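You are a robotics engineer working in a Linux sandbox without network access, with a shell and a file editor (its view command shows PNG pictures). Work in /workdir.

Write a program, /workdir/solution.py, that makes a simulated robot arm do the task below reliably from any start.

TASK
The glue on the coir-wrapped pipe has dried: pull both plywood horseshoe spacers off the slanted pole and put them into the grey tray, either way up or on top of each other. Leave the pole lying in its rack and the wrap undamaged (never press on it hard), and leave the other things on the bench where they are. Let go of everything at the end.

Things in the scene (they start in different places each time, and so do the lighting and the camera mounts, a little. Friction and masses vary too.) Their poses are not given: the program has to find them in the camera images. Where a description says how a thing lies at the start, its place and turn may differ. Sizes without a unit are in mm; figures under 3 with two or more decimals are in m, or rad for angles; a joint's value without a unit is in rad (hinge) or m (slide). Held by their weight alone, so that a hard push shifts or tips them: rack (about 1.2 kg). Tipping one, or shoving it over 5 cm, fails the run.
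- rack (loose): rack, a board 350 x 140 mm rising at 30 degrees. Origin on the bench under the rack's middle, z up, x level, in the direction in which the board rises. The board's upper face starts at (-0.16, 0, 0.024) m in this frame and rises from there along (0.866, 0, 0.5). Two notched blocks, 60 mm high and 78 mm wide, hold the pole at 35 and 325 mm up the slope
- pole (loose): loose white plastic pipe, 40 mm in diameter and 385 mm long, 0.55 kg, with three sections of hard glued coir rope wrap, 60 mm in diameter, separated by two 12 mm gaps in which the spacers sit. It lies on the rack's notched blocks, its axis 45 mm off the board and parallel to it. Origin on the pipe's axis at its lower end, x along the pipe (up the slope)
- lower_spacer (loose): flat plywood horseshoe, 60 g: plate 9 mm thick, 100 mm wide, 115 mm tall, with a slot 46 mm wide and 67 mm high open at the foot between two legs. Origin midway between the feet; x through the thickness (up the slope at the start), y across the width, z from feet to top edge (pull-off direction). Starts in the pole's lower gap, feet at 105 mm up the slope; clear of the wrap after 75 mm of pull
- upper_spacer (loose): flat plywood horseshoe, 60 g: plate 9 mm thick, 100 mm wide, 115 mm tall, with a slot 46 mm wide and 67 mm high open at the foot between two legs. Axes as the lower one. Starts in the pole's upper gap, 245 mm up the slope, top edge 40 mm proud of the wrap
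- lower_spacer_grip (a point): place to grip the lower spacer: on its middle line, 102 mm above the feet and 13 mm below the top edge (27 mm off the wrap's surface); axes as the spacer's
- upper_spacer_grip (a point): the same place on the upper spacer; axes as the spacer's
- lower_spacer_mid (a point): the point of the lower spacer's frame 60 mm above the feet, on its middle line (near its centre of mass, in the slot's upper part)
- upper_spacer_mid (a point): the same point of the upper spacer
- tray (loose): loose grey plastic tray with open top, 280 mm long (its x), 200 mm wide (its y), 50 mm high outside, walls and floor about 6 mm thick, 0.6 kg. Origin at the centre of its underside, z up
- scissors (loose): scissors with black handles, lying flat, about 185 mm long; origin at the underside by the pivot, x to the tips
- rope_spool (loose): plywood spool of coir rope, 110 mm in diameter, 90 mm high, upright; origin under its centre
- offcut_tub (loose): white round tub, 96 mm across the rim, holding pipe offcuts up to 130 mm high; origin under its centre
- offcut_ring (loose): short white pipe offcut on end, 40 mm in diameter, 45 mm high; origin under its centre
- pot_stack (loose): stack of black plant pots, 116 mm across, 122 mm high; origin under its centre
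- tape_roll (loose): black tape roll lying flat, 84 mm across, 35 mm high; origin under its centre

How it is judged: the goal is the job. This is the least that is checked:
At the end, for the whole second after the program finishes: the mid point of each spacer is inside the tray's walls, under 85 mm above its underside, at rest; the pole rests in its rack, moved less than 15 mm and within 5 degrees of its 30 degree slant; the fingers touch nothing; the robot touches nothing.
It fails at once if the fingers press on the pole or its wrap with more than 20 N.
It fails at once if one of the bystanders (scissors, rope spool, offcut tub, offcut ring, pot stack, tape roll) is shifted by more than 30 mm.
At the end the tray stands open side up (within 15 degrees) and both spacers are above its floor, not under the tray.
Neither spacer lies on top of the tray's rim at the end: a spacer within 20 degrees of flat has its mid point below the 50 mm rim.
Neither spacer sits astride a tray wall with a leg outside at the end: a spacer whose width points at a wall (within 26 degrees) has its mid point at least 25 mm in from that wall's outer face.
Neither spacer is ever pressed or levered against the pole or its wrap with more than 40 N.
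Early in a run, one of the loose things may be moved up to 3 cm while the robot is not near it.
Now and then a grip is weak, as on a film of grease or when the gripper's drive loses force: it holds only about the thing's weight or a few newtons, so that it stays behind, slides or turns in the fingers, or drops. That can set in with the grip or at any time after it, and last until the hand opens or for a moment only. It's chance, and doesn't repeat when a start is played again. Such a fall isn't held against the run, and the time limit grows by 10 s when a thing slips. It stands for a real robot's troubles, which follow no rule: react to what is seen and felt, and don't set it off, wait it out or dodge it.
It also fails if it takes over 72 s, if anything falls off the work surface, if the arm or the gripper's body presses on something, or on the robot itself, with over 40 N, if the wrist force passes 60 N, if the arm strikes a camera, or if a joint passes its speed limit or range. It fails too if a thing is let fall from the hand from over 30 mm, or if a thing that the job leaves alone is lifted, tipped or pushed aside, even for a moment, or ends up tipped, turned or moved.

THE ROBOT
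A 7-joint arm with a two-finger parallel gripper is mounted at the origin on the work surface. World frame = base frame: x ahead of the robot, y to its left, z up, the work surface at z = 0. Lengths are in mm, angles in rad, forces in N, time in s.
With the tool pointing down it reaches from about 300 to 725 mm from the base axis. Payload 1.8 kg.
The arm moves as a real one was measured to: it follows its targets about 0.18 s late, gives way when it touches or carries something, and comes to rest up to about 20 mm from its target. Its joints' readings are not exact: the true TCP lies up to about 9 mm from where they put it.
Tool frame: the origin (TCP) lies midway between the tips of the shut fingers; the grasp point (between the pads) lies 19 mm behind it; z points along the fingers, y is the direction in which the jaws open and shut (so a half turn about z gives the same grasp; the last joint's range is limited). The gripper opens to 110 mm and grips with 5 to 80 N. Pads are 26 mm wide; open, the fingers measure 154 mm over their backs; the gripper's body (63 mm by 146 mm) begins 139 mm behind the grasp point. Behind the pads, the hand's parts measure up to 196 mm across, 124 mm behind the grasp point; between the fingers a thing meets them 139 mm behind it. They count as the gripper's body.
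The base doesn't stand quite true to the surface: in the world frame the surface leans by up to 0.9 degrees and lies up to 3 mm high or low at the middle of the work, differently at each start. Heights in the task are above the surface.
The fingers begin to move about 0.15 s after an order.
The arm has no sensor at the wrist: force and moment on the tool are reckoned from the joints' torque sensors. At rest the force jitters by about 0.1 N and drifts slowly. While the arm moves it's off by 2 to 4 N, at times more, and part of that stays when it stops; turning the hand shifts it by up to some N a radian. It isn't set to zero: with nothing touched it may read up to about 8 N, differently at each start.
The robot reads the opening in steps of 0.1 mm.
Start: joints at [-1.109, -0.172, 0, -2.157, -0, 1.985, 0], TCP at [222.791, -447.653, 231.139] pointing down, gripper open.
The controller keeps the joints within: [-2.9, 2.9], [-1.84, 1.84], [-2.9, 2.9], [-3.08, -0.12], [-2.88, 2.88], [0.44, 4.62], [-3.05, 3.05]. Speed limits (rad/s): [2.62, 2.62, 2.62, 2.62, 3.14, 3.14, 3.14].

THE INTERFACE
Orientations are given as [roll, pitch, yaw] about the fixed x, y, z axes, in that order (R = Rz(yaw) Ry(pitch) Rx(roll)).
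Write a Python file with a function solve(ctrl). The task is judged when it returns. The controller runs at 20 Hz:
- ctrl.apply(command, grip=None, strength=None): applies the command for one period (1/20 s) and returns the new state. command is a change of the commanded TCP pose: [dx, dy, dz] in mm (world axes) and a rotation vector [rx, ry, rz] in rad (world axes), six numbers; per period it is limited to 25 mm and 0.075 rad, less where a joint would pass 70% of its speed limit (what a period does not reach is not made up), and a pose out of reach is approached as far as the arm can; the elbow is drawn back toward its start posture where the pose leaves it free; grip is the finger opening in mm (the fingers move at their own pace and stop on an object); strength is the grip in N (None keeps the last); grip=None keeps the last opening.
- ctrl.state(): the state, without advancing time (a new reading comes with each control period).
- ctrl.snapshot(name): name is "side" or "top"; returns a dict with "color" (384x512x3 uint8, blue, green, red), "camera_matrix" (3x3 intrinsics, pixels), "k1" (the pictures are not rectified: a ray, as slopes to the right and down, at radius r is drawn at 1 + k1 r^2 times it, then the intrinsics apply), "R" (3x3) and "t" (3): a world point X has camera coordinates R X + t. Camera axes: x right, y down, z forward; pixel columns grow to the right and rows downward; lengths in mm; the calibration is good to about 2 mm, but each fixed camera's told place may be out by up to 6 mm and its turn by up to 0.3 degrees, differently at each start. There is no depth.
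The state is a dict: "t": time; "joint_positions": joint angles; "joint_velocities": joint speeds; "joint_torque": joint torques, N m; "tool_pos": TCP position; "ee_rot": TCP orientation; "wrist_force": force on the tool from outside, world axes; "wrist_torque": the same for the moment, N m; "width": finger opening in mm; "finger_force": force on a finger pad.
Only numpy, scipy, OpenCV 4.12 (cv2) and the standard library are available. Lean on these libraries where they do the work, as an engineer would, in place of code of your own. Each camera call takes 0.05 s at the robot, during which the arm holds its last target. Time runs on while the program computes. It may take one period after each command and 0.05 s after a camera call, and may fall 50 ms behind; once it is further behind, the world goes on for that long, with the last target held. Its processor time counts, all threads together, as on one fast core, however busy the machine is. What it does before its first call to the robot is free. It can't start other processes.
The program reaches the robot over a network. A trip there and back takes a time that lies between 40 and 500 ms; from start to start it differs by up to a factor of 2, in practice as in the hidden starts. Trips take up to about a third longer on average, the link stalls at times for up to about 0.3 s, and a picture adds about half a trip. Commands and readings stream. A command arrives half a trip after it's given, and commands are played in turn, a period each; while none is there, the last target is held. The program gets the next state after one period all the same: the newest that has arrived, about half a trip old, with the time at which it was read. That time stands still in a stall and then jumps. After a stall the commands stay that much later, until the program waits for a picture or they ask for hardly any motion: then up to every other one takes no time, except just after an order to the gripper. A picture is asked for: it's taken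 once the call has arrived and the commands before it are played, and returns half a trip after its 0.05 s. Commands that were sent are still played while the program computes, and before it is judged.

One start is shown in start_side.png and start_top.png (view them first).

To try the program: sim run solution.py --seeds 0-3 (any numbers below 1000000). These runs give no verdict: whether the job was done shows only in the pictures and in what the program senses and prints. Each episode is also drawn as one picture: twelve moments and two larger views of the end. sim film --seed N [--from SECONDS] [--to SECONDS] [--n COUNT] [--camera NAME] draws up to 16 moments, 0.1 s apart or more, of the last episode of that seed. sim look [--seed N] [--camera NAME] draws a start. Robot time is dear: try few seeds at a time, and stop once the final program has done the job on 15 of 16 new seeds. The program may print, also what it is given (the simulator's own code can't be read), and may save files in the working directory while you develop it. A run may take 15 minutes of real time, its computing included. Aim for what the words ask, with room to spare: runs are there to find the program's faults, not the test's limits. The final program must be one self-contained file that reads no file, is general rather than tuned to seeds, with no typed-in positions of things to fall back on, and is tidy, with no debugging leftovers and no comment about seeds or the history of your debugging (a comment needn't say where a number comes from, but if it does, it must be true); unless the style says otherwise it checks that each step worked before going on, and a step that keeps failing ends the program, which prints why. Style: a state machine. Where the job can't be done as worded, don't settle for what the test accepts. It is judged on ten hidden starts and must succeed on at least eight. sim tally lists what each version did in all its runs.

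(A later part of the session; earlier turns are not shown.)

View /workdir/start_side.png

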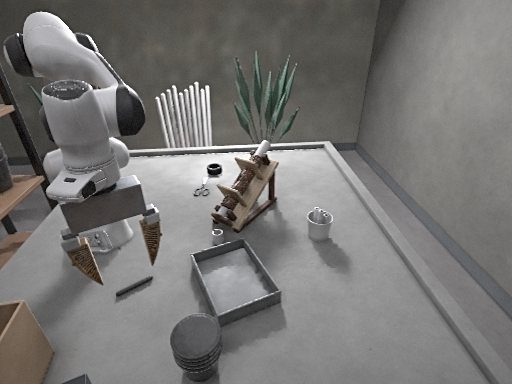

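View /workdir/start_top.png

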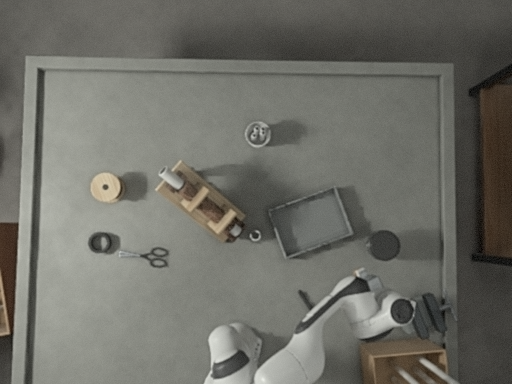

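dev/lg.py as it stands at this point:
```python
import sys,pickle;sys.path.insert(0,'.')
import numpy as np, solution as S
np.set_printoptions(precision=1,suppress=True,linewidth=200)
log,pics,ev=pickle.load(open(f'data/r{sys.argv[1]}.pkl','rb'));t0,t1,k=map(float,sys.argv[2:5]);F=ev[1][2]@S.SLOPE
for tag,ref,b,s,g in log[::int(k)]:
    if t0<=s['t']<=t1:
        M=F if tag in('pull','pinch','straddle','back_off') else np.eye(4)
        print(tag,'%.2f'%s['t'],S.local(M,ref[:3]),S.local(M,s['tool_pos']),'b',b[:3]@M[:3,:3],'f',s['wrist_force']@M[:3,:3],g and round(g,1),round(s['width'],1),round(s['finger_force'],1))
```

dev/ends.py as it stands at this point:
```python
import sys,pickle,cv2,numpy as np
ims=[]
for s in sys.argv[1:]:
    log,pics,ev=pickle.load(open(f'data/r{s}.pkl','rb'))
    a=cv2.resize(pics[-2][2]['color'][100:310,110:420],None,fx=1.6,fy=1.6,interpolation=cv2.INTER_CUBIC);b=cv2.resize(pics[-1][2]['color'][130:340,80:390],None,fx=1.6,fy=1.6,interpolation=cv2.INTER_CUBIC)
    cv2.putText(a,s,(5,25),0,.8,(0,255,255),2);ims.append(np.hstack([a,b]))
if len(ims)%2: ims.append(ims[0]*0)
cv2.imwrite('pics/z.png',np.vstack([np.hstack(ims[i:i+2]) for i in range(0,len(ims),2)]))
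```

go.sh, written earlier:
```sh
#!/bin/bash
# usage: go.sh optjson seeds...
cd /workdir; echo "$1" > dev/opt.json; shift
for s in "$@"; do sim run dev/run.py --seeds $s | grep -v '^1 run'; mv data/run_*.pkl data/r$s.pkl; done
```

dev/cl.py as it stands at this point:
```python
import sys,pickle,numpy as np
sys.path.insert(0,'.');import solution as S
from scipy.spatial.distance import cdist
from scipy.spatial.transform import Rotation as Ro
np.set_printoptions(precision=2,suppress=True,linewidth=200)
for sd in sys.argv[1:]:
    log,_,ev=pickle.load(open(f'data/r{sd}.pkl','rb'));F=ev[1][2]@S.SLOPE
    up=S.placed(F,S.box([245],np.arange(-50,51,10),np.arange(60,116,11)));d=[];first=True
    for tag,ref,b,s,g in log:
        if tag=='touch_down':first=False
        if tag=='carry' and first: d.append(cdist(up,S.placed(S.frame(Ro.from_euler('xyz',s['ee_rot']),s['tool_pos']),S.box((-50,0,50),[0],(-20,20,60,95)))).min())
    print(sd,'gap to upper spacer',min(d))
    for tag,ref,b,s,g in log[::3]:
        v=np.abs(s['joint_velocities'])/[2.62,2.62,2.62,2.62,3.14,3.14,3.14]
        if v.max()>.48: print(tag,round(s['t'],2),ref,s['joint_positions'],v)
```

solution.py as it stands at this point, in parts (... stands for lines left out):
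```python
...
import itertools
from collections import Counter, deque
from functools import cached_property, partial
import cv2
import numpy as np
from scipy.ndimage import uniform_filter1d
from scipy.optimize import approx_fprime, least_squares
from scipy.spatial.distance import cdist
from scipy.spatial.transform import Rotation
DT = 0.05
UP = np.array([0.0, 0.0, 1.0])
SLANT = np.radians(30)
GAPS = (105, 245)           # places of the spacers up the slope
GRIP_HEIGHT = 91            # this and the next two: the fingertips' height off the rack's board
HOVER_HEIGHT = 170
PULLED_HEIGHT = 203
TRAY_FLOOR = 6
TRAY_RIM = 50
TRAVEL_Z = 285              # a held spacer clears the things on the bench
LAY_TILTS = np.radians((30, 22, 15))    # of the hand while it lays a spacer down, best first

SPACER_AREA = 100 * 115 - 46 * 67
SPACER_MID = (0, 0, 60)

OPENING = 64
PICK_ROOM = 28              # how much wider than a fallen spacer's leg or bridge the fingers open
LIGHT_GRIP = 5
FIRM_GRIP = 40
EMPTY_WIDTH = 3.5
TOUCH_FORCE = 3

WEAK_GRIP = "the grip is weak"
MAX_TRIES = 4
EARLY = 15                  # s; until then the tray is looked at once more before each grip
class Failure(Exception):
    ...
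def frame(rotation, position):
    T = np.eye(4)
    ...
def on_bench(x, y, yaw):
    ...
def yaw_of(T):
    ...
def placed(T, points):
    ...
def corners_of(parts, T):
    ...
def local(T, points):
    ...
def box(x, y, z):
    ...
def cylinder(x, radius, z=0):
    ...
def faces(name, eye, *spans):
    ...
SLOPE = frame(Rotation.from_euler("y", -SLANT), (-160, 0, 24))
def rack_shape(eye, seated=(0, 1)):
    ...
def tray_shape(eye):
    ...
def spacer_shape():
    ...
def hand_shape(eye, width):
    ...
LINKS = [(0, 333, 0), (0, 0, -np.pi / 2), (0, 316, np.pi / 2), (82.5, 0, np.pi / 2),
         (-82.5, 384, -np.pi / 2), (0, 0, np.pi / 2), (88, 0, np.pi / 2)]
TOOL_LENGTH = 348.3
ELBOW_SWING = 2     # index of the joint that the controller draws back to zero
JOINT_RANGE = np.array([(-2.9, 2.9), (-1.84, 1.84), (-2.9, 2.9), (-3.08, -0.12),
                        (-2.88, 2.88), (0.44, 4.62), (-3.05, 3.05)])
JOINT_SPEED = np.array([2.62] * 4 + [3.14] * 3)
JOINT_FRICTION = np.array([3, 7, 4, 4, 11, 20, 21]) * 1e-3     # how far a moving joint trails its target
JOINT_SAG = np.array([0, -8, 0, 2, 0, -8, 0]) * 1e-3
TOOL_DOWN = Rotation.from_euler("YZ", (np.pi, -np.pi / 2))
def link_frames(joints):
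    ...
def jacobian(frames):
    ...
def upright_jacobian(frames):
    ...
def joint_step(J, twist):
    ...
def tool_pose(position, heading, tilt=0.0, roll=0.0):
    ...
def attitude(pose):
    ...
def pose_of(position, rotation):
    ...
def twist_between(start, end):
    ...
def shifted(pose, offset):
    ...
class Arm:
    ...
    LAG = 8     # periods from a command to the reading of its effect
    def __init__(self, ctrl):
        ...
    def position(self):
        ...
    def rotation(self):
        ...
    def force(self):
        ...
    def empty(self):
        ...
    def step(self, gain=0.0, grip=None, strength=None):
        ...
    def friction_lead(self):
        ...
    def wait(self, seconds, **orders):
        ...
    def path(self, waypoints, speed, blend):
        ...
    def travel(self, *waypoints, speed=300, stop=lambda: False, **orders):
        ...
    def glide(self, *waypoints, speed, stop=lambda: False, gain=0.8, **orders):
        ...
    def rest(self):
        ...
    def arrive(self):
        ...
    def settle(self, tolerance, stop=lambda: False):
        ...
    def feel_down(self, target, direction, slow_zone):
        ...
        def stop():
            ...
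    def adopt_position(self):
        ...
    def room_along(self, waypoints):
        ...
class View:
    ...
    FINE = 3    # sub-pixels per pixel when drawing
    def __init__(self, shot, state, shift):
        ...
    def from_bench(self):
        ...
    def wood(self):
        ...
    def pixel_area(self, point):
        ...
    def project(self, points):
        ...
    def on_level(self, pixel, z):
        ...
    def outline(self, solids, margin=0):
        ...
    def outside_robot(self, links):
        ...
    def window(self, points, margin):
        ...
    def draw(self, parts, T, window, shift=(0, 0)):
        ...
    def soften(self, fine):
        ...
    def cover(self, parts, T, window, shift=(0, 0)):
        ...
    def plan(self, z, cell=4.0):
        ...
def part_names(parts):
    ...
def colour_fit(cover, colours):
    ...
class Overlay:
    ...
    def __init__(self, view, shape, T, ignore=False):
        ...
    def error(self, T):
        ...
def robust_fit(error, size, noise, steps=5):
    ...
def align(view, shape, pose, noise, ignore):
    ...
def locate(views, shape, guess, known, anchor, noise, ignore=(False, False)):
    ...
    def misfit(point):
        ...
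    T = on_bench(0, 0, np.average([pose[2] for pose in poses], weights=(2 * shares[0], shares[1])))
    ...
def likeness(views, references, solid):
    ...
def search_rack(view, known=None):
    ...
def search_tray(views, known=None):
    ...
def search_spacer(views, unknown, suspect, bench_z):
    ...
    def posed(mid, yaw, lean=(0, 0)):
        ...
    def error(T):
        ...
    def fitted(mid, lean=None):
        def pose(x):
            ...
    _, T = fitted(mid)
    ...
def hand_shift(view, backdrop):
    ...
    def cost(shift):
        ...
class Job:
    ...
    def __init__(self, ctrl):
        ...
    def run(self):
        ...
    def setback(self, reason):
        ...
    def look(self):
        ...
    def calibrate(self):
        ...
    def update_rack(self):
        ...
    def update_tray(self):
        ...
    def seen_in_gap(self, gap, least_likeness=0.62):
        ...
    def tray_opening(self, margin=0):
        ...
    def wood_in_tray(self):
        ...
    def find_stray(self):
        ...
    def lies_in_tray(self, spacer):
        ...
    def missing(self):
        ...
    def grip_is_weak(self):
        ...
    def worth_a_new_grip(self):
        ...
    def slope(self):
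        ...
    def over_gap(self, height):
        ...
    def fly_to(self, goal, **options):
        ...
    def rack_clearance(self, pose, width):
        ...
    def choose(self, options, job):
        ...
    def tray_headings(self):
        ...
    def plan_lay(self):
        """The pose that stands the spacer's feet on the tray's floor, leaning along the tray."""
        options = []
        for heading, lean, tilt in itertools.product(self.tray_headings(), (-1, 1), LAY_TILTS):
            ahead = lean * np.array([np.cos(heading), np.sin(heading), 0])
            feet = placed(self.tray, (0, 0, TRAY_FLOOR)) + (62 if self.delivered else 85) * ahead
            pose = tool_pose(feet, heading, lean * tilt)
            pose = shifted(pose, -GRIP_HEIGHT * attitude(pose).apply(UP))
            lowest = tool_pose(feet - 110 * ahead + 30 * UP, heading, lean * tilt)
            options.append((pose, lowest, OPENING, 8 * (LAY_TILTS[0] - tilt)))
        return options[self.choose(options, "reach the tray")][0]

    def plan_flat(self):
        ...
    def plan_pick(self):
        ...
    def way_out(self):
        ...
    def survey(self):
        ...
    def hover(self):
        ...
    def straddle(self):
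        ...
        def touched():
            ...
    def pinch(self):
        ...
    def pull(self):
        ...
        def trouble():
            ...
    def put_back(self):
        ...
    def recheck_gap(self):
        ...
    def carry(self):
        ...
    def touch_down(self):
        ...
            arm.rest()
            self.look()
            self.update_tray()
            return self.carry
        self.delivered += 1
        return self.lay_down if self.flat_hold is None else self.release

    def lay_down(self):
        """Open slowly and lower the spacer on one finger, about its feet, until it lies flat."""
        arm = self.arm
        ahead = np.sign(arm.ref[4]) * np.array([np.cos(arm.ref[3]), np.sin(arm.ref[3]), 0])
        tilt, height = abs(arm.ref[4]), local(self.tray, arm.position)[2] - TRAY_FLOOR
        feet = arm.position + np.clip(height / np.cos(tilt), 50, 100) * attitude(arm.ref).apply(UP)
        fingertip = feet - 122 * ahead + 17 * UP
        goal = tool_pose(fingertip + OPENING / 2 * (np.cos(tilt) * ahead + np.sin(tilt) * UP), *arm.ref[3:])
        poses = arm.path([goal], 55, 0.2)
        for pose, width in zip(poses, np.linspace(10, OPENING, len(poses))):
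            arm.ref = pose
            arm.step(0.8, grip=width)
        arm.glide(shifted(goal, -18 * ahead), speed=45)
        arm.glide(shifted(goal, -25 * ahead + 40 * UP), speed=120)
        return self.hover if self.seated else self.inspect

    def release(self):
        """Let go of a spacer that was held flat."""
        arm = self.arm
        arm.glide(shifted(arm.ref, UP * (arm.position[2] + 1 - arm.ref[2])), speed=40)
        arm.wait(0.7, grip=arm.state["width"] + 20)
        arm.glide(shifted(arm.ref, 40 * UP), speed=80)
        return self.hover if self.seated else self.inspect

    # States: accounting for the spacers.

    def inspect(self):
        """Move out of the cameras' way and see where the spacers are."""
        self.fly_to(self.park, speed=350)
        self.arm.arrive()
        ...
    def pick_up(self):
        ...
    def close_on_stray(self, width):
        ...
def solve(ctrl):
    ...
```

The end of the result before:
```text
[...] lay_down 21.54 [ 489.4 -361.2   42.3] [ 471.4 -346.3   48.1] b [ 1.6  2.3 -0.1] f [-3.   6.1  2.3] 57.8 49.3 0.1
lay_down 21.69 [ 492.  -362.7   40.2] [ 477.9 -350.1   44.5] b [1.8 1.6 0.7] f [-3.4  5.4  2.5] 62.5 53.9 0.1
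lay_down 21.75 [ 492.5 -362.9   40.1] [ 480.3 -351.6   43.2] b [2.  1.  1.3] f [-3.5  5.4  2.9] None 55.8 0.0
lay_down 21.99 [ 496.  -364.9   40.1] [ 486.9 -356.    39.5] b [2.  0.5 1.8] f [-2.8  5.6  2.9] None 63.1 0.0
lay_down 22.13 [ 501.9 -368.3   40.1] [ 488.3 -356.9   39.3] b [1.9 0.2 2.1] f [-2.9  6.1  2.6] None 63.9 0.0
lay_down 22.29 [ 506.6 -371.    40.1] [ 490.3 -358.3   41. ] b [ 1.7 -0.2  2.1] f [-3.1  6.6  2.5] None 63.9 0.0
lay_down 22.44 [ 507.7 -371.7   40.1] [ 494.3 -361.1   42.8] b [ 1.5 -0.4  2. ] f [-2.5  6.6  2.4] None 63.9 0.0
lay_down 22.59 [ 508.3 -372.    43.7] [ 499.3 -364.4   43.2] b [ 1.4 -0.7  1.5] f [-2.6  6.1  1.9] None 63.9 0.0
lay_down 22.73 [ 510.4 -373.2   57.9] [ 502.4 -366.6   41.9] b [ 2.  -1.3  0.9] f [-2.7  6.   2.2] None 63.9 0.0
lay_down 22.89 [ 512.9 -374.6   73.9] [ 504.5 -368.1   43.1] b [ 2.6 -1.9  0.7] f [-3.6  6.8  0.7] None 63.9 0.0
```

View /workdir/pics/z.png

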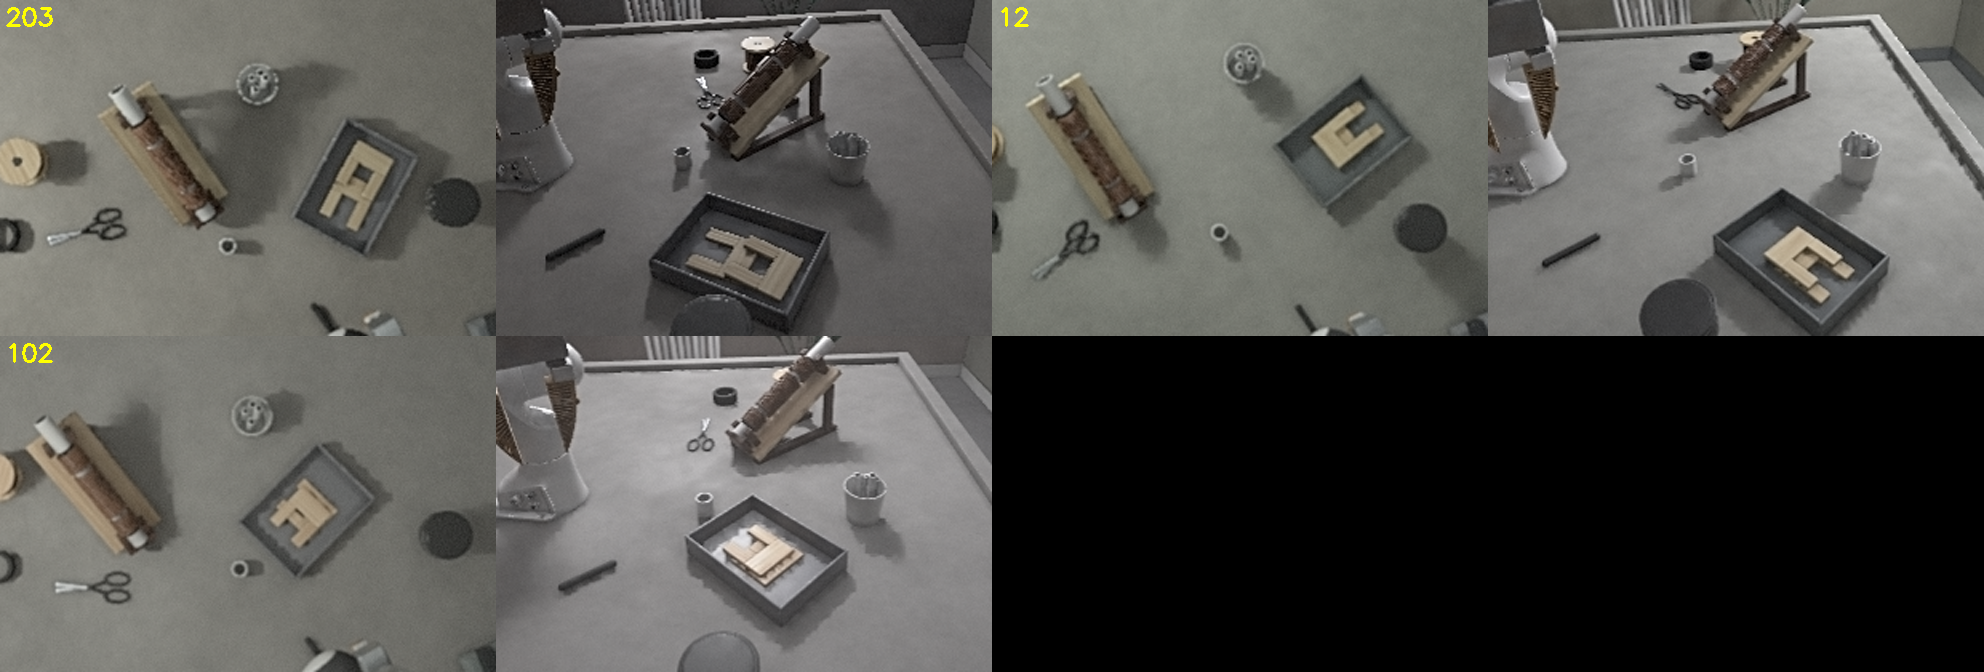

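```bash
cd /workdir; python3 dev/lg.py 203 40.2 44.6 2 | awk '{$0=$0; print}' | cut -c1-170; sim film --seed 203 --from 41 --to 44.5 --n 12 --camera side
```

```text
touch_down 40.27 [ 452.8 -338.8   97.4] [ 453.2 -337.   106. ] b [-3.2 -3.1 -0.1] f [-2.3  7.   2.6] None 7.0 40.0
touch_down 40.38 [ 452.8 -338.8   95.2] [ 453.2 -337.3  104.3] b [-3.2 -3.3 -0.1] f [-2.2  7.3  2.2] None 7.0 40.0
touch_down 40.39 [ 452.8 -338.8   93. ] [ 453.2 -337.3  104. ] b [-3.2 -3.4 -0.1] f [-2.1  7.4  2.2] None 7.0 40.0
touch_down 40.58 [ 452.8 -338.8   90.8] [ 453.4 -337.4  103.4] b [-3.3 -3.5 -0.1] f [-1.9  7.6  7.2] None 7.0 40.0
touch_down 40.67 [ 452.8 -338.8   90.8] [ 453.4 -337.5  103.3] b [-3.3 -3.5 -0.1] f [-2.   7.7  7.9] None 7.0 40.0
touch_down 40.76 [ 452.8 -338.8   90.8] [ 453.4 -337.5  103.3] b [-3.3 -3.5 -0.1] f [-2.   7.9  8.2] None 7.0 40.0
lay_down 40.88 [ 452.8 -338.8   90.8] [ 453.5 -337.6  103.2] b [-3.3 -3.6 -0.1] f [-2.2  7.9  9.5] 10.0 7.0 40.0
lay_down 40.97 [ 454.  -339.5   89.8] [ 453.5 -337.6  103.2] b [-3.5 -3.6 -0.1] f [-2.1  8.1  9.8] 13.1 7.0 40.0
lay_down 41.07 [ 456.6 -340.9   87.4] [ 453.6 -337.6  103.1] b [-4.  -3.5 -0.5] f [-2.1  8.1 10.1] 16.2 7.0 40.0
lay_down 41.15 [ 460.4 -343.    83.9] [ 453.6 -337.6  103.1] b [-4.4 -3.3 -1.1] f [-2.2  8.1 10.2] 19.3 7.0 40.0
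lay_down 41.15 [ 464.1 -345.1   80.5] [ 453.6 -337.6  103.1] b [-4.9 -3.2 -1.7] f [-2.2  8.1 10.2] 22.3 7.0 40.0
lay_down 41.37 [ 467.9 -347.1   77.1] [ 456.2 -340.1   98.7] b [-5.4 -3.1 -2.3] f [-2.9  8.   2.9] 25.4 13.2 0.1
lay_down 41.48 [ 471.7 -349.2   73.6] [ 457.5 -341.6   92.8] b [-5.8 -2.9 -2.8] f [-2.3  7.1  3. ] 28.5 16.5 0.1
lay_down 41.58 [ 475.4 -351.3   70.2] [ 458.  -342.    87.9] b [-5.9 -2.8 -3. ] f [-2.3  6.7  2.9] 31.6 18.3 0.1
lay_down 41.67 [ 479.2 -353.4   66.8] [ 458.8 -342.4   83.9] b [-6.  -2.7 -3.1] f [-2.9  6.5  3.3] 34.7 20.7 0.2
lay_down 41.77 [ 483.  -355.4   63.4] [ 460.7 -343.3   80. ] b [-5.9 -2.8 -3. ] f [-2.7  6.5  3. ] 37.8 24.1 0.1
lay_down 41.87 [ 486.7 -357.5   59.9] [ 463.3 -344.6   76.9] b [-5.7 -2.8 -2.8] f [-2.9  6.5  3.4] 40.9 26.8 0.2
lay_down 41.98 [ 490.5 -359.6   56.5] [ 466.9 -346.6   73.3] b [-5.6 -2.9 -2.6] f [-2.4  6.6  2.2] 43.9 30.2 0.1
lay_down 42.08 [ 494.3 -361.7   53.1] [ 470.5 -348.7   69.7] b [-5.4 -3.  -2.4] f [-3.3  6.4  2.7] 47.0 33.3 0.1
lay_down 42.17 [ 498.  -363.7   49.7] [ 473.9 -350.7   66.1] b [-5.2 -3.1 -2.1] f [-3.4  6.5  2.9] 50.1 36.1 0.2
lay_down 42.27 [ 501.8 -365.8   46.2] [ 477.7 -353.    62.1] b [-5.1 -3.2 -1.8] f [-1.8  6.6  2.9] 53.2 39.1 0.2
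lay_down 42.37 [ 505.6 -367.9   42.8] [ 481.6 -355.2   58. ] b [-4.8 -3.3 -1.5] f [-1.9  7.   2.4] 56.3 42.3 0.2
lay_down 42.48 [ 509.  -369.8   39.7] [ 485.7 -357.7   53.5] b [-4.6 -3.3 -1.2] f [-2.   6.8  1.9] 59.4 45.7 0.1
lay_down 42.57 [ 510.8 -370.8   38. ] [ 488.9 -359.4   49.6] b [-4.3 -3.4 -0.9] f [-1.3  7.3  1.8] 62.5 48.4 0.2
lay_down 42.67 [ 511.2 -371.    37.7] [ 490.5 -359.8   45.3] b [-4.  -3.6 -0.4] f [-2.4  8.   1.3] None 51.8 0.2
lay_down 42.77 [ 512.4 -371.7   37.7] [ 492.5 -360.7   41.7] b [-3.6 -3.7  0.1] f [-1.6  7.7  1.2] None 55.0 0.2
lay_down 42.88 [ 515.1 -373.3   37.7] [ 495.8 -362.4   38.4] b [-3.3 -3.9  0.7] f [-2.2  7.5  1. ] None 58.0 0.2
lay_down 42.97 [ 519.  -375.5   37.7] [ 498.8 -364.    36. ] b [-3.2 -4.   1. ] f [-2.5  7.9  1.1] None 60.8 0.2
lay_down 43.07 [ 522.9 -377.8   37.7] [ 501.1 -365.4   34.4] b [-3.2 -4.   1.3] f [-2.5  7.1  1. ] None 63.4 0.2
lay_down 43.17 [ 525.6 -379.4   37.7] [ 502.8 -366.4   34.2] b [-3.2 -3.9  1.6] f [-2.3  7.2  1.2] None 63.9 0.2
lay_down 43.27 [ 526.8 -380.    37.7] [ 504.5 -367.4   35.2] b [-3.2 -3.9  1.9] f [-2.6  7.2  1.1] None 63.9 0.2
lay_down 43.37 [ 526.8 -380.    37.7] [ 507.2 -368.9   36.9] b [-3.2 -3.9  2.1] f [-2.9  6.9  1. ] None 63.9 0.2
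lay_down 43.47 [ 527.3 -380.3   41.2] [ 510.7 -370.8   38.4] b [-3.1 -3.9  1.8] f [-2.8  7.1  1.6] None 63.9 0.2
lay_down 43.57 [ 528.6 -381.1   49.5] [ 514.3 -372.8   39. ] b [-2.5 -4.3  1.2] f [-3.4  6.7  1.9] None 63.9 0.2
lay_down 43.67 [ 530.4 -382.1   61.3] [ 517.3 -374.6   38.7] b [-1.7 -4.7  0.8] f [-3.5  6.6  2.1] None 63.9 0.2
lay_down 43.76 [ 531.9 -383.    71.4] [ 518.6 -375.5   38.1] b [-1.  -5.1  0.6] f [-3.6  6.5  1.7] None 63.9 0.2
lay_down 43.88 [ 532.7 -383.5   76.8] [ 520.  -376.8   39.5] b [-0.4 -5.5  0.5] f [-3.8  6.4  0.8] None 63.9 0.2
inspect 43.97 [ 532.8 -383.5   79.3] [ 522.  -378.3   45. ] b [-0.1 -5.3  0.4] f [-3.5  6.4 -0.3] None 63.9 0.2
inspect 44.08 [ 532.8 -383.5   87.2] [ 525.3 -380.7   56.4] b [-0.1 -4.8  0.4] f [-2.5  6.1  0.5] None 63.9 0.2
inspect 44.17 [ 532.8 -383.5  101.5] [ 528.3 -382.7   67.7] b [-0.1 -4.3  0.4] f [-2.8  5.6  2.1] None 63.9 0.1
inspect 44.27 [ 532.8 -383.5  122.2] [ 531.5 -384.9   78.4] b [-0.1 -3.9  0.3] f [-2.6  5.7  2. ] None 63.9 0.1
inspect 44.38 [ 532.8 -383.5  149.3] [ 533.5 -386.2   85.2] b [-0.1 -3.5  0.3] f [-2.2  5.3  1.2] None 63.9 0.1
inspect 44.46 [ 532.8 -383.5  182.7] [ 533.7 -386.4   88.7] b [-0.  -3.2  0.3] f [-2.9  5.1  0.2] None 63.9 0.1
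inspect 44.58 [ 528.8 -383.   215.5] [ 532.9 -386.3   96.3] b [-0.  -2.9  0.2] f [-3.2  4.4 -0.6] None 63.9 0.1
picture: /workdir/pics/part_2_203.png
```

```bash
cd /workdir; python3 - <<'E'
s=open('solution.py').read()
def rep(a,b):
    global s
    assert s.count(a)==1,(a,s.count(a))
    s=s.replace(a,b)
def between(a,b,new):
    global s
    i=s.index(a);j=s.index(b,i);s=s[:i]+new+s[j:]
between("    def lay_down","    def release",'''    def lay_down(self):
        """Open, and lower the spacer about its feet with its top edge on one finger, until it lies flat."""
        arm = self.arm
        tilt, axis = abs(arm.ref[4]), attitude(arm.ref).apply(UP)
        ahead = np.sign(arm.ref[4]) * np.array([np.cos(arm.ref[3]), np.sin(arm.ref[3]), 0])
        across = np.cos(tilt) * ahead + np.sin(tilt) * UP
        height = local(self.tray, arm.position)[2] - TRAY_FLOOR - 9 * (self.delivered - 1)
        length = np.clip(height / np.cos(tilt), 50, 105)
        feet = arm.position + length * axis
        for share in np.linspace(0, 1, 38):
            slant = np.interp(share, (0, 1), (np.pi / 2 - tilt, np.radians(15)))
            top_edge = feet + 115 * (np.sin(slant) * UP - np.cos(slant) * ahead)
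            overlap = np.interp(share, (0, 0.6), (115 - length, 16))
            width = np.interp(share, (0, 0.8), (10, LAY_OPENING))
            arm.ref = tool_pose(top_edge + overlap * axis + (width - 9) / 2 * across, *arm.ref[3:])
            arm.step(0.5, grip=width)
        arm.glide(shifted(arm.ref, -26 * ahead), speed=45)
        arm.rest()
        if arm.state["finger_force"] > 0.04:
            self.setback("the spacer still leans on a finger")
            arm.wait(0.8, grip=LAY_OPENING + 24)
        arm.travel(shifted(arm.ref, 45 * UP - 5 * ahead), speed=150)
        return self.hover if self.seated else self.inspect

''')
rep("OPENING = 64\n","OPENING = 64\nLAY_OPENING = 80\n")
rep("lowest = tool_pose(feet - 110 * ahead + 30 * UP, heading, lean * tilt)\n            options.append((pose, lowest, OPENING,","lowest = tool_pose(feet - 100 * ahead + 30 * UP, heading, lean * tilt)\n            options.append((pose, lowest, LAY_OPENING,")
open('solution.py','w').write(s)
E
cat > dev/ly.py <<'E'
import sys,pickle,numpy as np
sys.path.insert(0,'.');import solution as S
for sd in sys.argv[1:]:
    log,_,ev=pickle.load(open(f'data/r{sd}.pkl','rb'));tags=[l[0] for l in log];tray=ev[-1][3]
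    for i in range(1,len(log)):
        if tags[i]=='lay_down'!=tags[i-1]:
            t=abs(log[i][1][4]);L=[l[3] for l in log[i:i+100]];z=[S.local(tray,s['tool_pos'])[2]-6-s['width']/2*np.sin(t) for s in L];f=[s['finger_force'] for s in L]
            k=max(k for k in range(len(L)) if f[k]>.04)
            print(sd,'tilt %.0f last contact step %d tip height %.0f, min %.0f, fmax late %.1f'%(np.degrees(t),k,z[k],min(z),max(f[14:])),''.join('#' if x>.5 else '+' if x>.04 else '.' for x in f[:80]))
E
dev/go.sh '{"v":0}' 203 12 3; python3 dev/ly.py 203 12 3; python3 dev/ends.py 203 12 3
```

View /workdir/pics/z.png

```text
seed 203: ran (51.21 s, 2.23 s of it while the program computed)
  peaks (forces smoothed over 0.04 s; joint_speed as a share of its limit): {'wrist_N': 6.66, 'joint_speed': 0.47}
  printed:
    both spacers are in the tray
    survey 1.0 | hover 6.1 | straddle 9.1 | pinch 11.0 | pull 13.6 | carry 16.6 | touch_down 19.8 | lay_down 23.9 | hover 29.4 | straddle 31.5 | pinch 33.4 | pull 35.9 | carry 39.0 | touch_down 41.7 | lay_down 45.9 | inspect 49.9
seed 203 drawn, picture: /workdir/pics/film_48_203.png
seed 12: ran (51.48 s, 2.13 s of it while the program computed)
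  peaks (forces smoothed over 0.04 s; joint_speed as a share of its limit): {'wrist_N': 6.99, 'joint_speed': 0.41}
  printed:
    both spacers are in the tray
    survey 1.1 | hover 6.7 | straddle 9.8 | pinch 11.8 | pull 14.3 | carry 18.2 | touch_down 20.6 | lay_down 24.5 | hover 29.6 | straddle 31.7 | pinch 33.7 | pull 36.2 | carry 40.2 | touch_down 42.1 | lay_down 46.3 | inspect 50.1
seed 12 drawn, picture: /workdir/pics/film_49_12.png
seed 3: ran (47.96 s, 1.93 s of it while the program computed)
  peaks (forces smoothed over 0.04 s; joint_speed as a share of its limit): {'wrist_N': 4.09, 'joint_speed': 0.35}
  printed:
    both spacers are in the tray
    survey 1.1 | hover 5.6 | straddle 8.3 | pinch 10.2 | pull 12.7 | carry 15.4 | touch_down 18.5 | lay_down 22.5 | hover 26.9 | straddle 28.9 | pinch 30.9 | pull 33.4 | carry 36.5 | touch_down 39.3 | lay_down 43.3 | inspect 46.6
seed 3 drawn, picture: /workdir/pics/film_50_3.png
203 tilt 22 last contact step 44 tip height 19, min 16, fmax late 0.2 ######.++++++++++++++++++++++++++++++++++++++...................................
203 tilt 15 last contact step 47 tip height 27, min 21, fmax late 0.2 #########........+++++++++++++++++++++++++++++++................................
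12 tilt 22 last contact step 38 tip height 26, min 13, fmax late 0.2 ######++++...++++++++++++++++++++++++++.........................................
12 tilt 15 last contact step 39 tip height 47, min 24, fmax late 0.2 ##########.+.+.+++++++++++++++++++++++++........................................
3 tilt 30 last contact step 22 tip height 55, min 11, fmax late 0.1 ######+++++++++++++++++.........................................................
3 tilt 30 last contact step 27 tip height 55, min 19, fmax late 0.1 ######++++++++++++++++++++++....................................................
```

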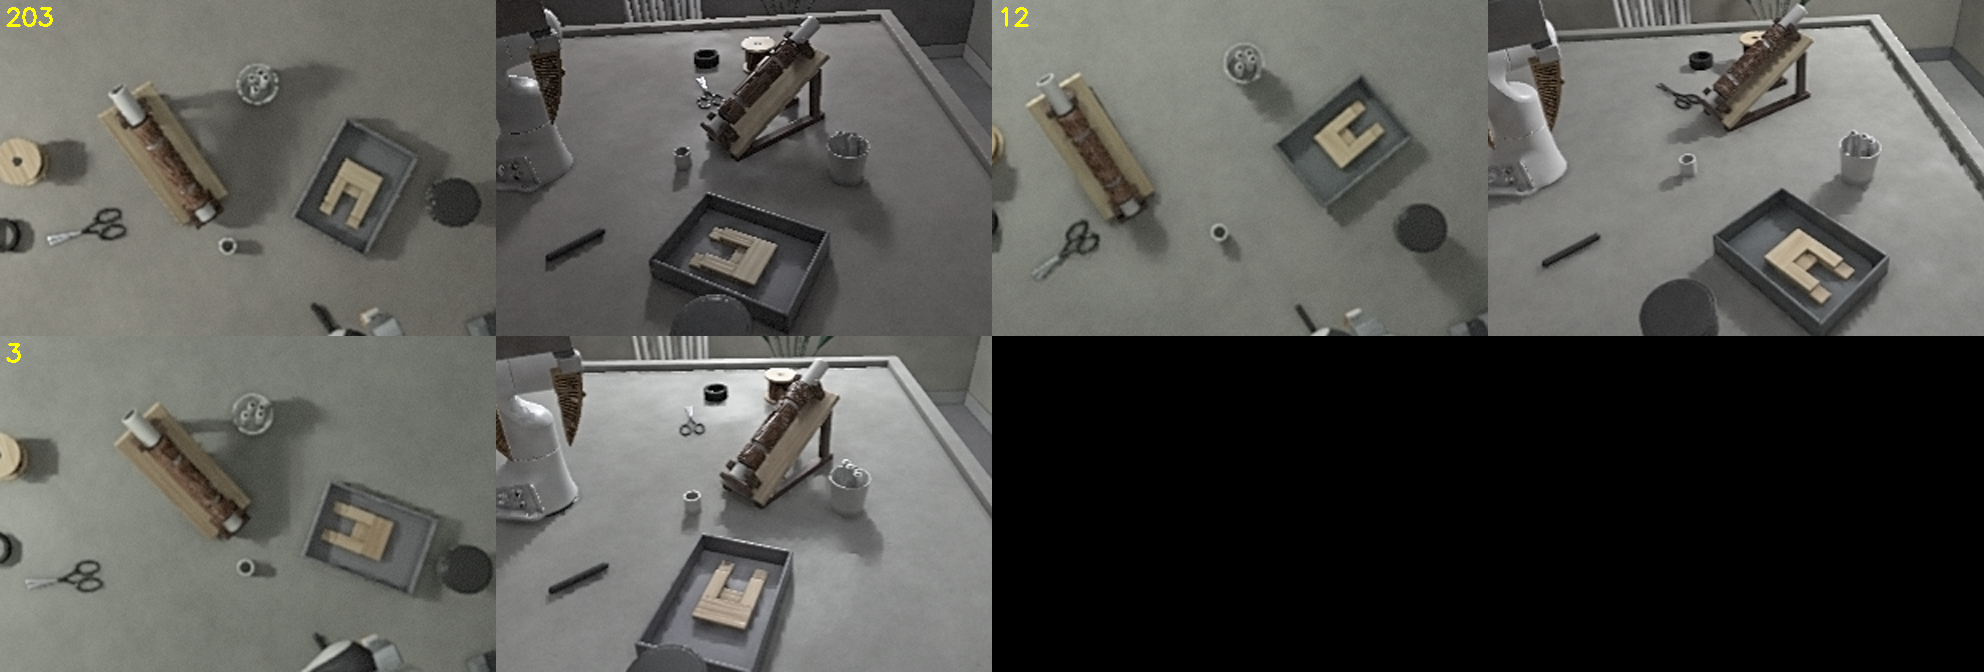

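```bash
cd /workdir; python3 - <<'E'
s=open('solution.py').read()
def rep(a,b):
    global s
    assert s.count(a)==1,(a,s.count(a))
    s=s.replace(a,b)
rep("(np.pi / 2 - tilt, np.radians(15))","(np.pi / 2 - tilt, np.radians(19))")
rep("(115 - length, 16))","(115 - length, 26))")
rep("np.linspace(0, 1, 38)","np.linspace(0, 1, 34)")
rep("-26 * ahead), speed=45","-32 * ahead), speed=55")
open('solution.py','w').write(s)
E
dev/go.sh '{"v":0}' 203 12 3 9| grep -v survey; python3 dev/ly.py 203 12 3 9; python3 dev/ends.py 203 12 3 9
```

View /workdir/pics/z.png

```text
seed 203: ran (50.9 s, 2.39 s of it while the program computed)
  peaks (forces smoothed over 0.04 s; joint_speed as a share of its limit): {'wrist_N': 6.38, 'joint_speed': 0.47}
  printed:
    both spacers are in the tray
seed 203 drawn, picture: /workdir/pics/film_51_203.png
seed 12: ran (51.44 s, 2.13 s of it while the program computed)
  peaks (forces smoothed over 0.04 s; joint_speed as a share of its limit): {'wrist_N': 7.81, 'joint_speed': 0.4}
  printed:
    both spacers are in the tray
seed 12 drawn, picture: /workdir/pics/film_52_12.png
seed 3: ran (47.62 s, 1.8 s of it while the program computed)
  peaks (forces smoothed over 0.04 s; joint_speed as a share of its limit): {'wrist_N': 4.29, 'joint_speed': 0.35}
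  printed:
    both spacers are in the tray
seed 3 drawn, picture: /workdir/pics/film_53_3.png
seed 9: ran (50.6 s, 1.9 s of it while the program computed)
  peaks (forces smoothed over 0.04 s; joint_speed as a share of its limit): {'wrist_N': 6.46, 'joint_speed': 0.32}
  printed:
    both spacers are in the tray
seed 9 drawn, picture: /workdir/pics/film_54_9.png
203 tilt 22 last contact step 44 tip height 15, min 15, fmax late 0.2 ######++++++.++++++++++++++++++++++++++++++++...................................
203 tilt 15 last contact step 45 tip height 21, min 20, fmax late 0.2 ########++++++++++++++++++++++++++++++++++++++..................................
12 tilt 22 last contact step 35 tip height 21, min 10, fmax late 0.2 ######.+++.+++++++++++++++++++++++++............................................
12 tilt 15 last contact step 38 tip height 34, min 20, fmax late 0.1 #########...+++...+++++++++++++++++++++.........................................
3 tilt 30 last contact step 21 tip height 52, min 9, fmax late 0.1 ######++++++++++++++++..........................................................
3 tilt 30 last contact step 26 tip height 50, min 18, fmax late 0.1 ######+++++++++++++++++++++.....................................................
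9 tilt 30 last contact step 29 tip height 45, min 12, fmax late 0.2 #######+++++++++++++++++++++++..................................................
9 tilt 30 last contact step 40 tip height 29, min 19, fmax late 0.2 #########++++++++++++++++++++++++++++++++.......................................
```

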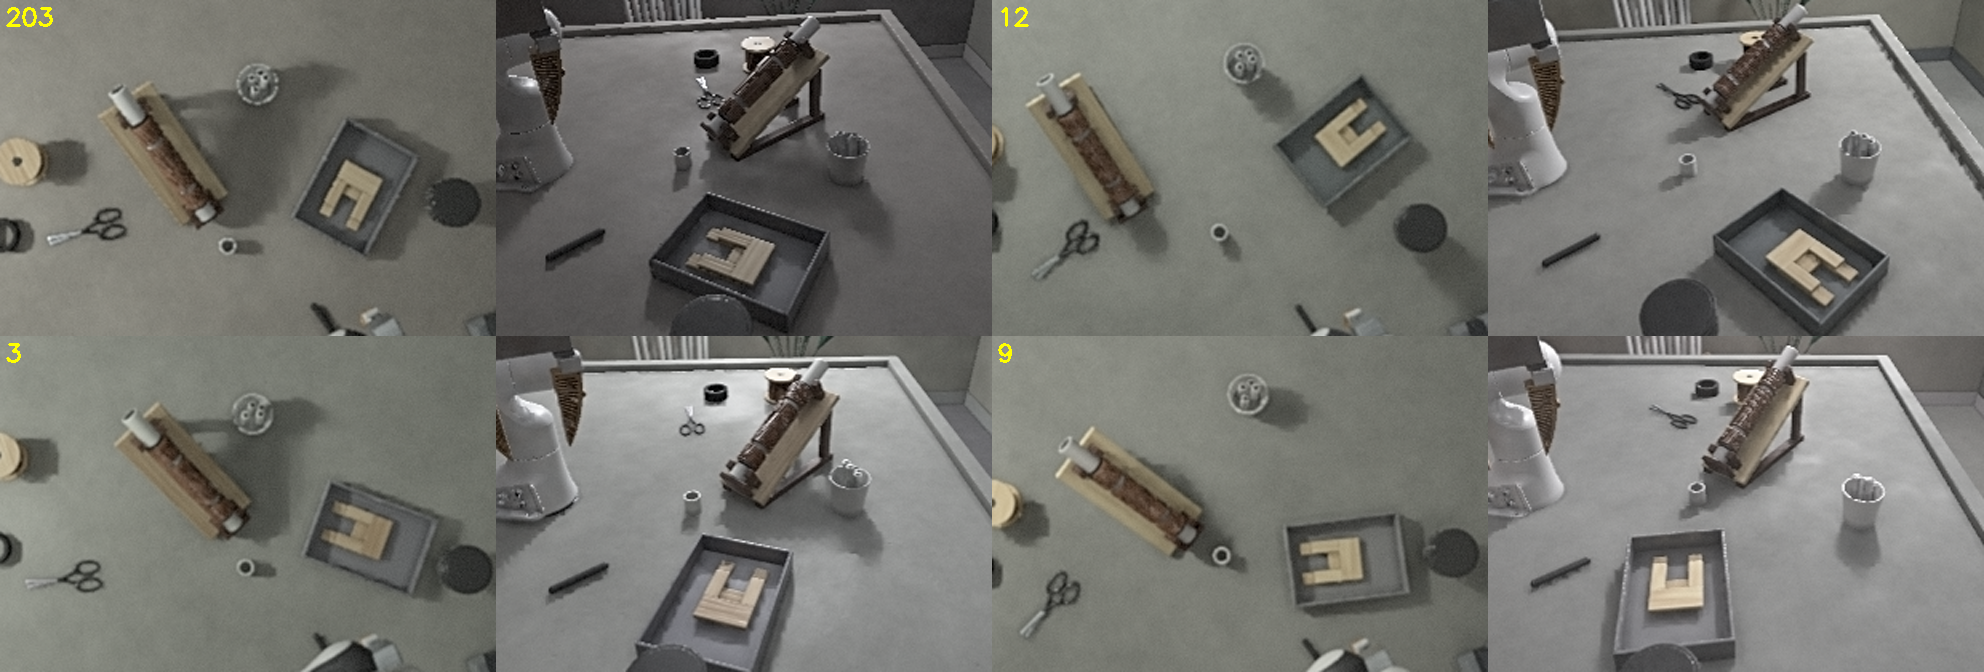

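```bash
cd /workdir; cat > dev/ly2.py <<'E'
import sys,pickle,numpy as np
sys.path.insert(0,'.');import solution as S
for sd in sys.argv[1:]:
    log,_,ev=pickle.load(open(f'data/r{sd}.pkl','rb'));tags=[l[0] for l in log];tray=ev[-1][3]
    for i in range(1,len(log)):
        if tags[i]=='lay_down'!=tags[i-1]:
            r=log[i][1];t=abs(r[4]);ah=np.sign(r[4])*np.array([np.cos(r[3]),np.sin(r[3]),0]);ax=S.attitude(r).apply(S.UP);ac=np.cos(t)*ah+np.sin(t)*S.UP
            feet=log[i][3]['tool_pos']+88*ax;o=[]
            for l in log[i:i+48:3]:
                s=l[3];p=s['tool_pos']-(s['width']-9)/2*ac-feet;o.append('%d,%d r%d%s'%(-p@ah,p[2],np.hypot(p@ah,p[2]),'+' if s['finger_force']>.04 else ' '))
            print(sd,'feet z %.0f |'%(S.local(tray,feet)[2]),' '.join(o))
E
python3 dev/ly2.py 3 9 203 11 7; sim film --seed 3 --from 18.6 --to 20.1 --n 16 --camera side
```

```bash
cd /workdir; python3 - <<'E'
import cv2,glob,os,numpy as np
f=max(glob.glob('pics/part_*_3.png'),key=os.path.getmtime);im=cv2.imread(f);print(im.shape)
h,w=im.shape[0]//4,im.shape[1]//4
cv2.imwrite('pics/z.png',np.vstack([np.hstack([cv2.resize(im[r*h+int(.55*h):r*h+int(.9*h),c*w+int(.3*w):c*w+int(.58*w)],(400,375),interpolation=cv2.INTER_CUBIC) for c in range(4)]) for r in range(4)]))
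E
```

View /workdir/pics/z.png

```text
3 feet z 4 | 43,76 r88+ 43,76 r88+ 45,75 r88+ 53,72 r89+ 63,69 r93+ 71,65 r96+ 77,61 r98+ 84,56 r101+ 89,51 r102  92,45 r103  95,38 r102  97,32 r102  99,25 r103  101,19 r103  102,15 r103  105,13 r106 
3 feet z 11 | 43,76 r88+ 43,76 r88+ 45,75 r87+ 53,71 r89+ 63,68 r93+ 71,64 r96+ 76,60 r97+ 83,56 r100+ 90,51 r104+ 95,45 r105  97,38 r104  99,32 r104  101,27 r104  103,20 r105  104,16 r105  106,15 r107 
9 feet z 7 | 43,76 r88+ 43,76 r88+ 44,76 r88+ 48,74 r88+ 54,71 r89+ 60,67 r91+ 68,63 r93+ 77,58 r96+ 82,52 r97+ 86,46 r98+ 90,40 r98  91,34 r98  93,29 r98  96,24 r100  98,19 r100  98,15 r100 
9 feet z 17 | 43,76 r88+ 43,76 r87+ 43,76 r87+ 45,75 r88+ 50,72 r88+ 57,70 r90+ 64,66 r92+ 71,60 r93+ 76,54 r93+ 80,47 r93+ 84,41 r94+ 87,35 r94+ 90,28 r95+ 94,22 r96+ 96,16 r97  97,13 r97 
203 feet z 9 | 32,81 r88+ 32,81 r87+ 33,81 r88+ 37,79 r87+ 40,75 r85  47,70 r85+ 53,66 r85+ 63,61 r88+ 73,55 r92+ 80,49 r94+ 86,42 r96+ 90,34 r97+ 93,28 r97+ 96,19 r98+ 97,15 r98+ 98,14 r99 
203 feet z 15 | 21,85 r88+ 21,85 r87+ 21,85 r87+ 24,84 r88+ 27,82 r86+ 33,78 r85+ 41,74 r85+ 51,69 r86+ 63,64 r90+ 73,59 r94+ 80,52 r96+ 87,44 r97+ 92,35 r99+ 96,27 r100+ 99,18 r101+ 100,13 r101+
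11 feet z 10 | 43,76 r88+ 42,76 r87+ 42,76 r87+ 44,74 r86+ 49,67 r83+ 55,61 r83+ 61,57 r84+ 74,49 r89+ 83,43 r94  93,37 r100  103,30 r107  111,25 r114  115,22 r117  116,20 r117  119,16 r120  126,12 r126 
7 feet z 1 | 43,76 r88+ 42,76 r87+ 42,76 r87+ 46,72 r86+ 52,66 r84+ 60,60 r85+ 69,54 r88+ 80,46 r92+ 88,40 r97+ 99,33 r104  107,28 r111  113,24 r116  115,24 r117  118,23 r121  124,22 r126  126,21 r128 
picture: /workdir/pics/part_3_3.png
```

```text
(900, 1200, 3)
```

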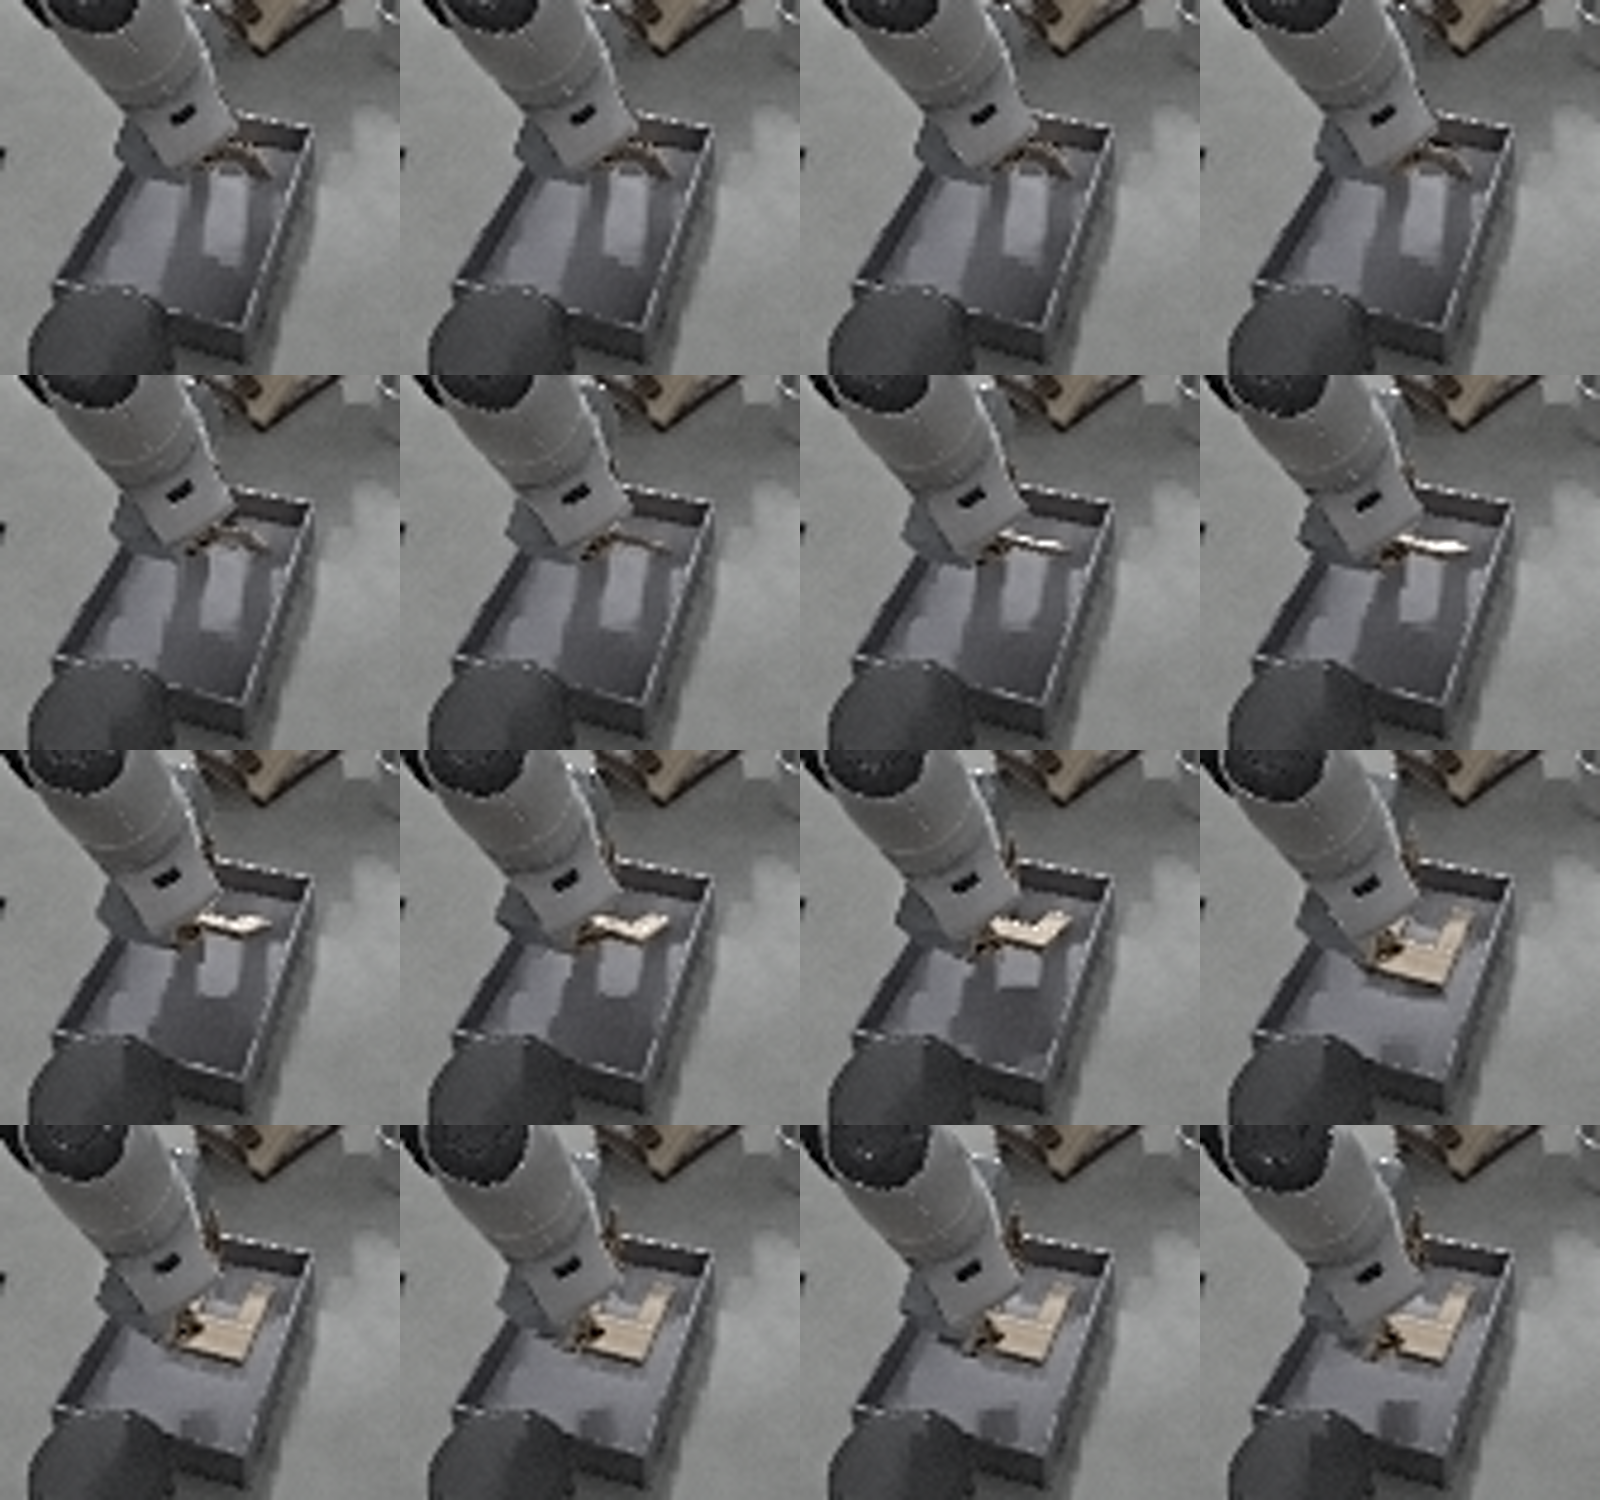

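```bash
cd /workdir && wc solution.py && grep -n "def lay_down" -A62 solution.py && sim tally | tail -30
```

```text
 1164  6301 54602 solution.py
1060:    def lay_down(self):
1061-        """Open, and lower the spacer about its feet with its top edge on one finger, until it lies flat."""
1062-        arm = self.arm
1063-        tilt, axis = abs(arm.ref[4]), attitude(arm.ref).apply(UP)
1064-        ahead = np.sign(arm.ref[4]) * np.array([np.cos(arm.ref[3]), np.sin(arm.ref[3]), 0])
1065-        across = np.cos(tilt) * ahead + np.sin(tilt) * UP
1066-        height = local(self.tray, arm.position)[2] - TRAY_FLOOR - 9 * (self.delivered - 1)
1067-        length = np.clip(height / np.cos(tilt), 50, 105)
1068-        feet = arm.position + length * axis
1069-        for share in np.linspace(0, 1, 34):
1070-            slant = np.interp(share, (0, 1), (np.pi / 2 - tilt, np.radians(19)))
1071-            top_edge = feet + 115 * (np.sin(slant) * UP - np.cos(slant) * ahead)
1072-            overlap = np.interp(share, (0, 0.6), (115 - length, 26))
1073-            width = np.interp(share, (0, 0.8), (10, LAY_OPENING))
1074-            arm.ref = tool_pose(top_edge + overlap * axis + (width - 9) / 2 * across, *arm.ref[3:])
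1075-            arm.step(0.5, grip=width)
1076-        arm.glide(shifted(arm.ref, -32 * ahead), speed=55)
1077-        arm.rest()
1078-        if arm.state["finger_force"] > 0.04:
1079-            self.setback("the spacer still leans on a finger")
1080-            arm.wait(0.8, grip=LAY_OPENING + 24)
1081-        arm.travel(shifted(arm.ref, 45 * UP - 5 * ahead), speed=150)
1082-        return self.hover if self.seated else self.inspect
1083-
1084-    def release(self):
1085-        """Let go of a spacer that was held flat."""
1086-        arm = self.arm
1087-        arm.glide(shifted(arm.ref, UP * (arm.position[2] + 1 - arm.ref[2])), speed=40)
1088-        arm.wait(0.7, grip=arm.state["width"] + 20)
1089-        arm.glide(shifted(arm.ref, 40 * UP), speed=80)
1090-        return self.hover if self.seated else self.inspect
1091-
1092-    # States: accounting for the spacers.
1093-
1094-    def inspect(self):
1095-        """Move out of the cameras' way and see where the spacers are."""
1096-        self.fly_to(self.park, speed=350)
1097-        self.arm.arrive()
1098-        self.look()
1099-        self.update_tray()
1100-        wood_before, self.wood_seen = self.wood_seen, self.wood_in_tray()
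1101-        if self.wood_seen < 0.3:
1102-            self.delivered = 0
1103-        self.stray = self.find_stray()
1104-        if self.stray is not None:
1105-            self.delivered = max(0, min(self.delivered, 1 - len(self.seated)))
1106-            return self.pick_up
1107-        if self.missing() and self.wood_seen > wood_before + 0.15:
1108-            self.delivered += 1
1109-        for gap in {0, 1} - set(self.seated):
1110-            if self.missing() and self.seen_in_gap(gap):
1111-                self.seated = sorted([gap, *self.seated])
1112-        if self.seated:
1113-            return self.hover
1114-        if self.missing():
1115-            self.setback("a spacer is nowhere to be seen")
1116-            return self.inspect
1117-        print("both spacers are in the tray")
1118-        return None
1119-
1120-    def pick_up(self):
1121-        """Take a fallen spacer, feeling for what it lies on."""
1122-        arm = self.arm
version 1, dev/cap.py: 1 runs, on seeds 0; peak wrist force 0 N, highest fall 0 mm, largest shift of a thing to be left alone 0 mm
version 2, dev/cap.py: 11 runs, on seeds 1-11; peak wrist force 0 N, highest fall 0 mm, largest shift of a thing to be left alone 0 mm
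version 3, dev/mv.py: 1 runs, on seeds 0; peak wrist force 1 N, highest fall 0 mm, largest shift of a thing to be left alone 0 mm
version 4, dev/ex.py: 1 runs, on seeds 1; peak wrist force 5 N, highest fall 0 mm, largest shift of a thing to be left alone 1 mm
version 5, dev/run.py: 6 runs, on seeds 2-6,9; peak wrist force 8 N, highest fall 205 mm, largest shift of a thing to be left alone 8 mm
version 6, dev/run.py: 6 runs, on seeds 7-8,10-11; peak wrist force 14 N, highest fall 162 mm, largest shift of a thing to be left alone 14 mm
version 7, dev/run.py: 6 runs, on seeds 8,12-13,102,203,206; peak wrist force 29 N, highest fall 98 mm, largest shift of a thing to be left alone 188 mm
version 8, solution.py: 4 runs, on seeds 100-103; peak wrist force 9 N, highest fall 1 mm, largest shift of a thing to be left alone 5 mm
version 9, solution.py: 8 runs, on seeds 200-207; peak wrist force 8 N, highest fall 3 mm, largest shift of a thing to be left alone 7 mm
version 10, dev/run.py: 10 runs, on seeds 3,9,12,102,203; peak wrist force 11 N, highest fall 78 mm, largest shift of a thing to be left alone 4 mm
The program as it stands hasn't run.
```

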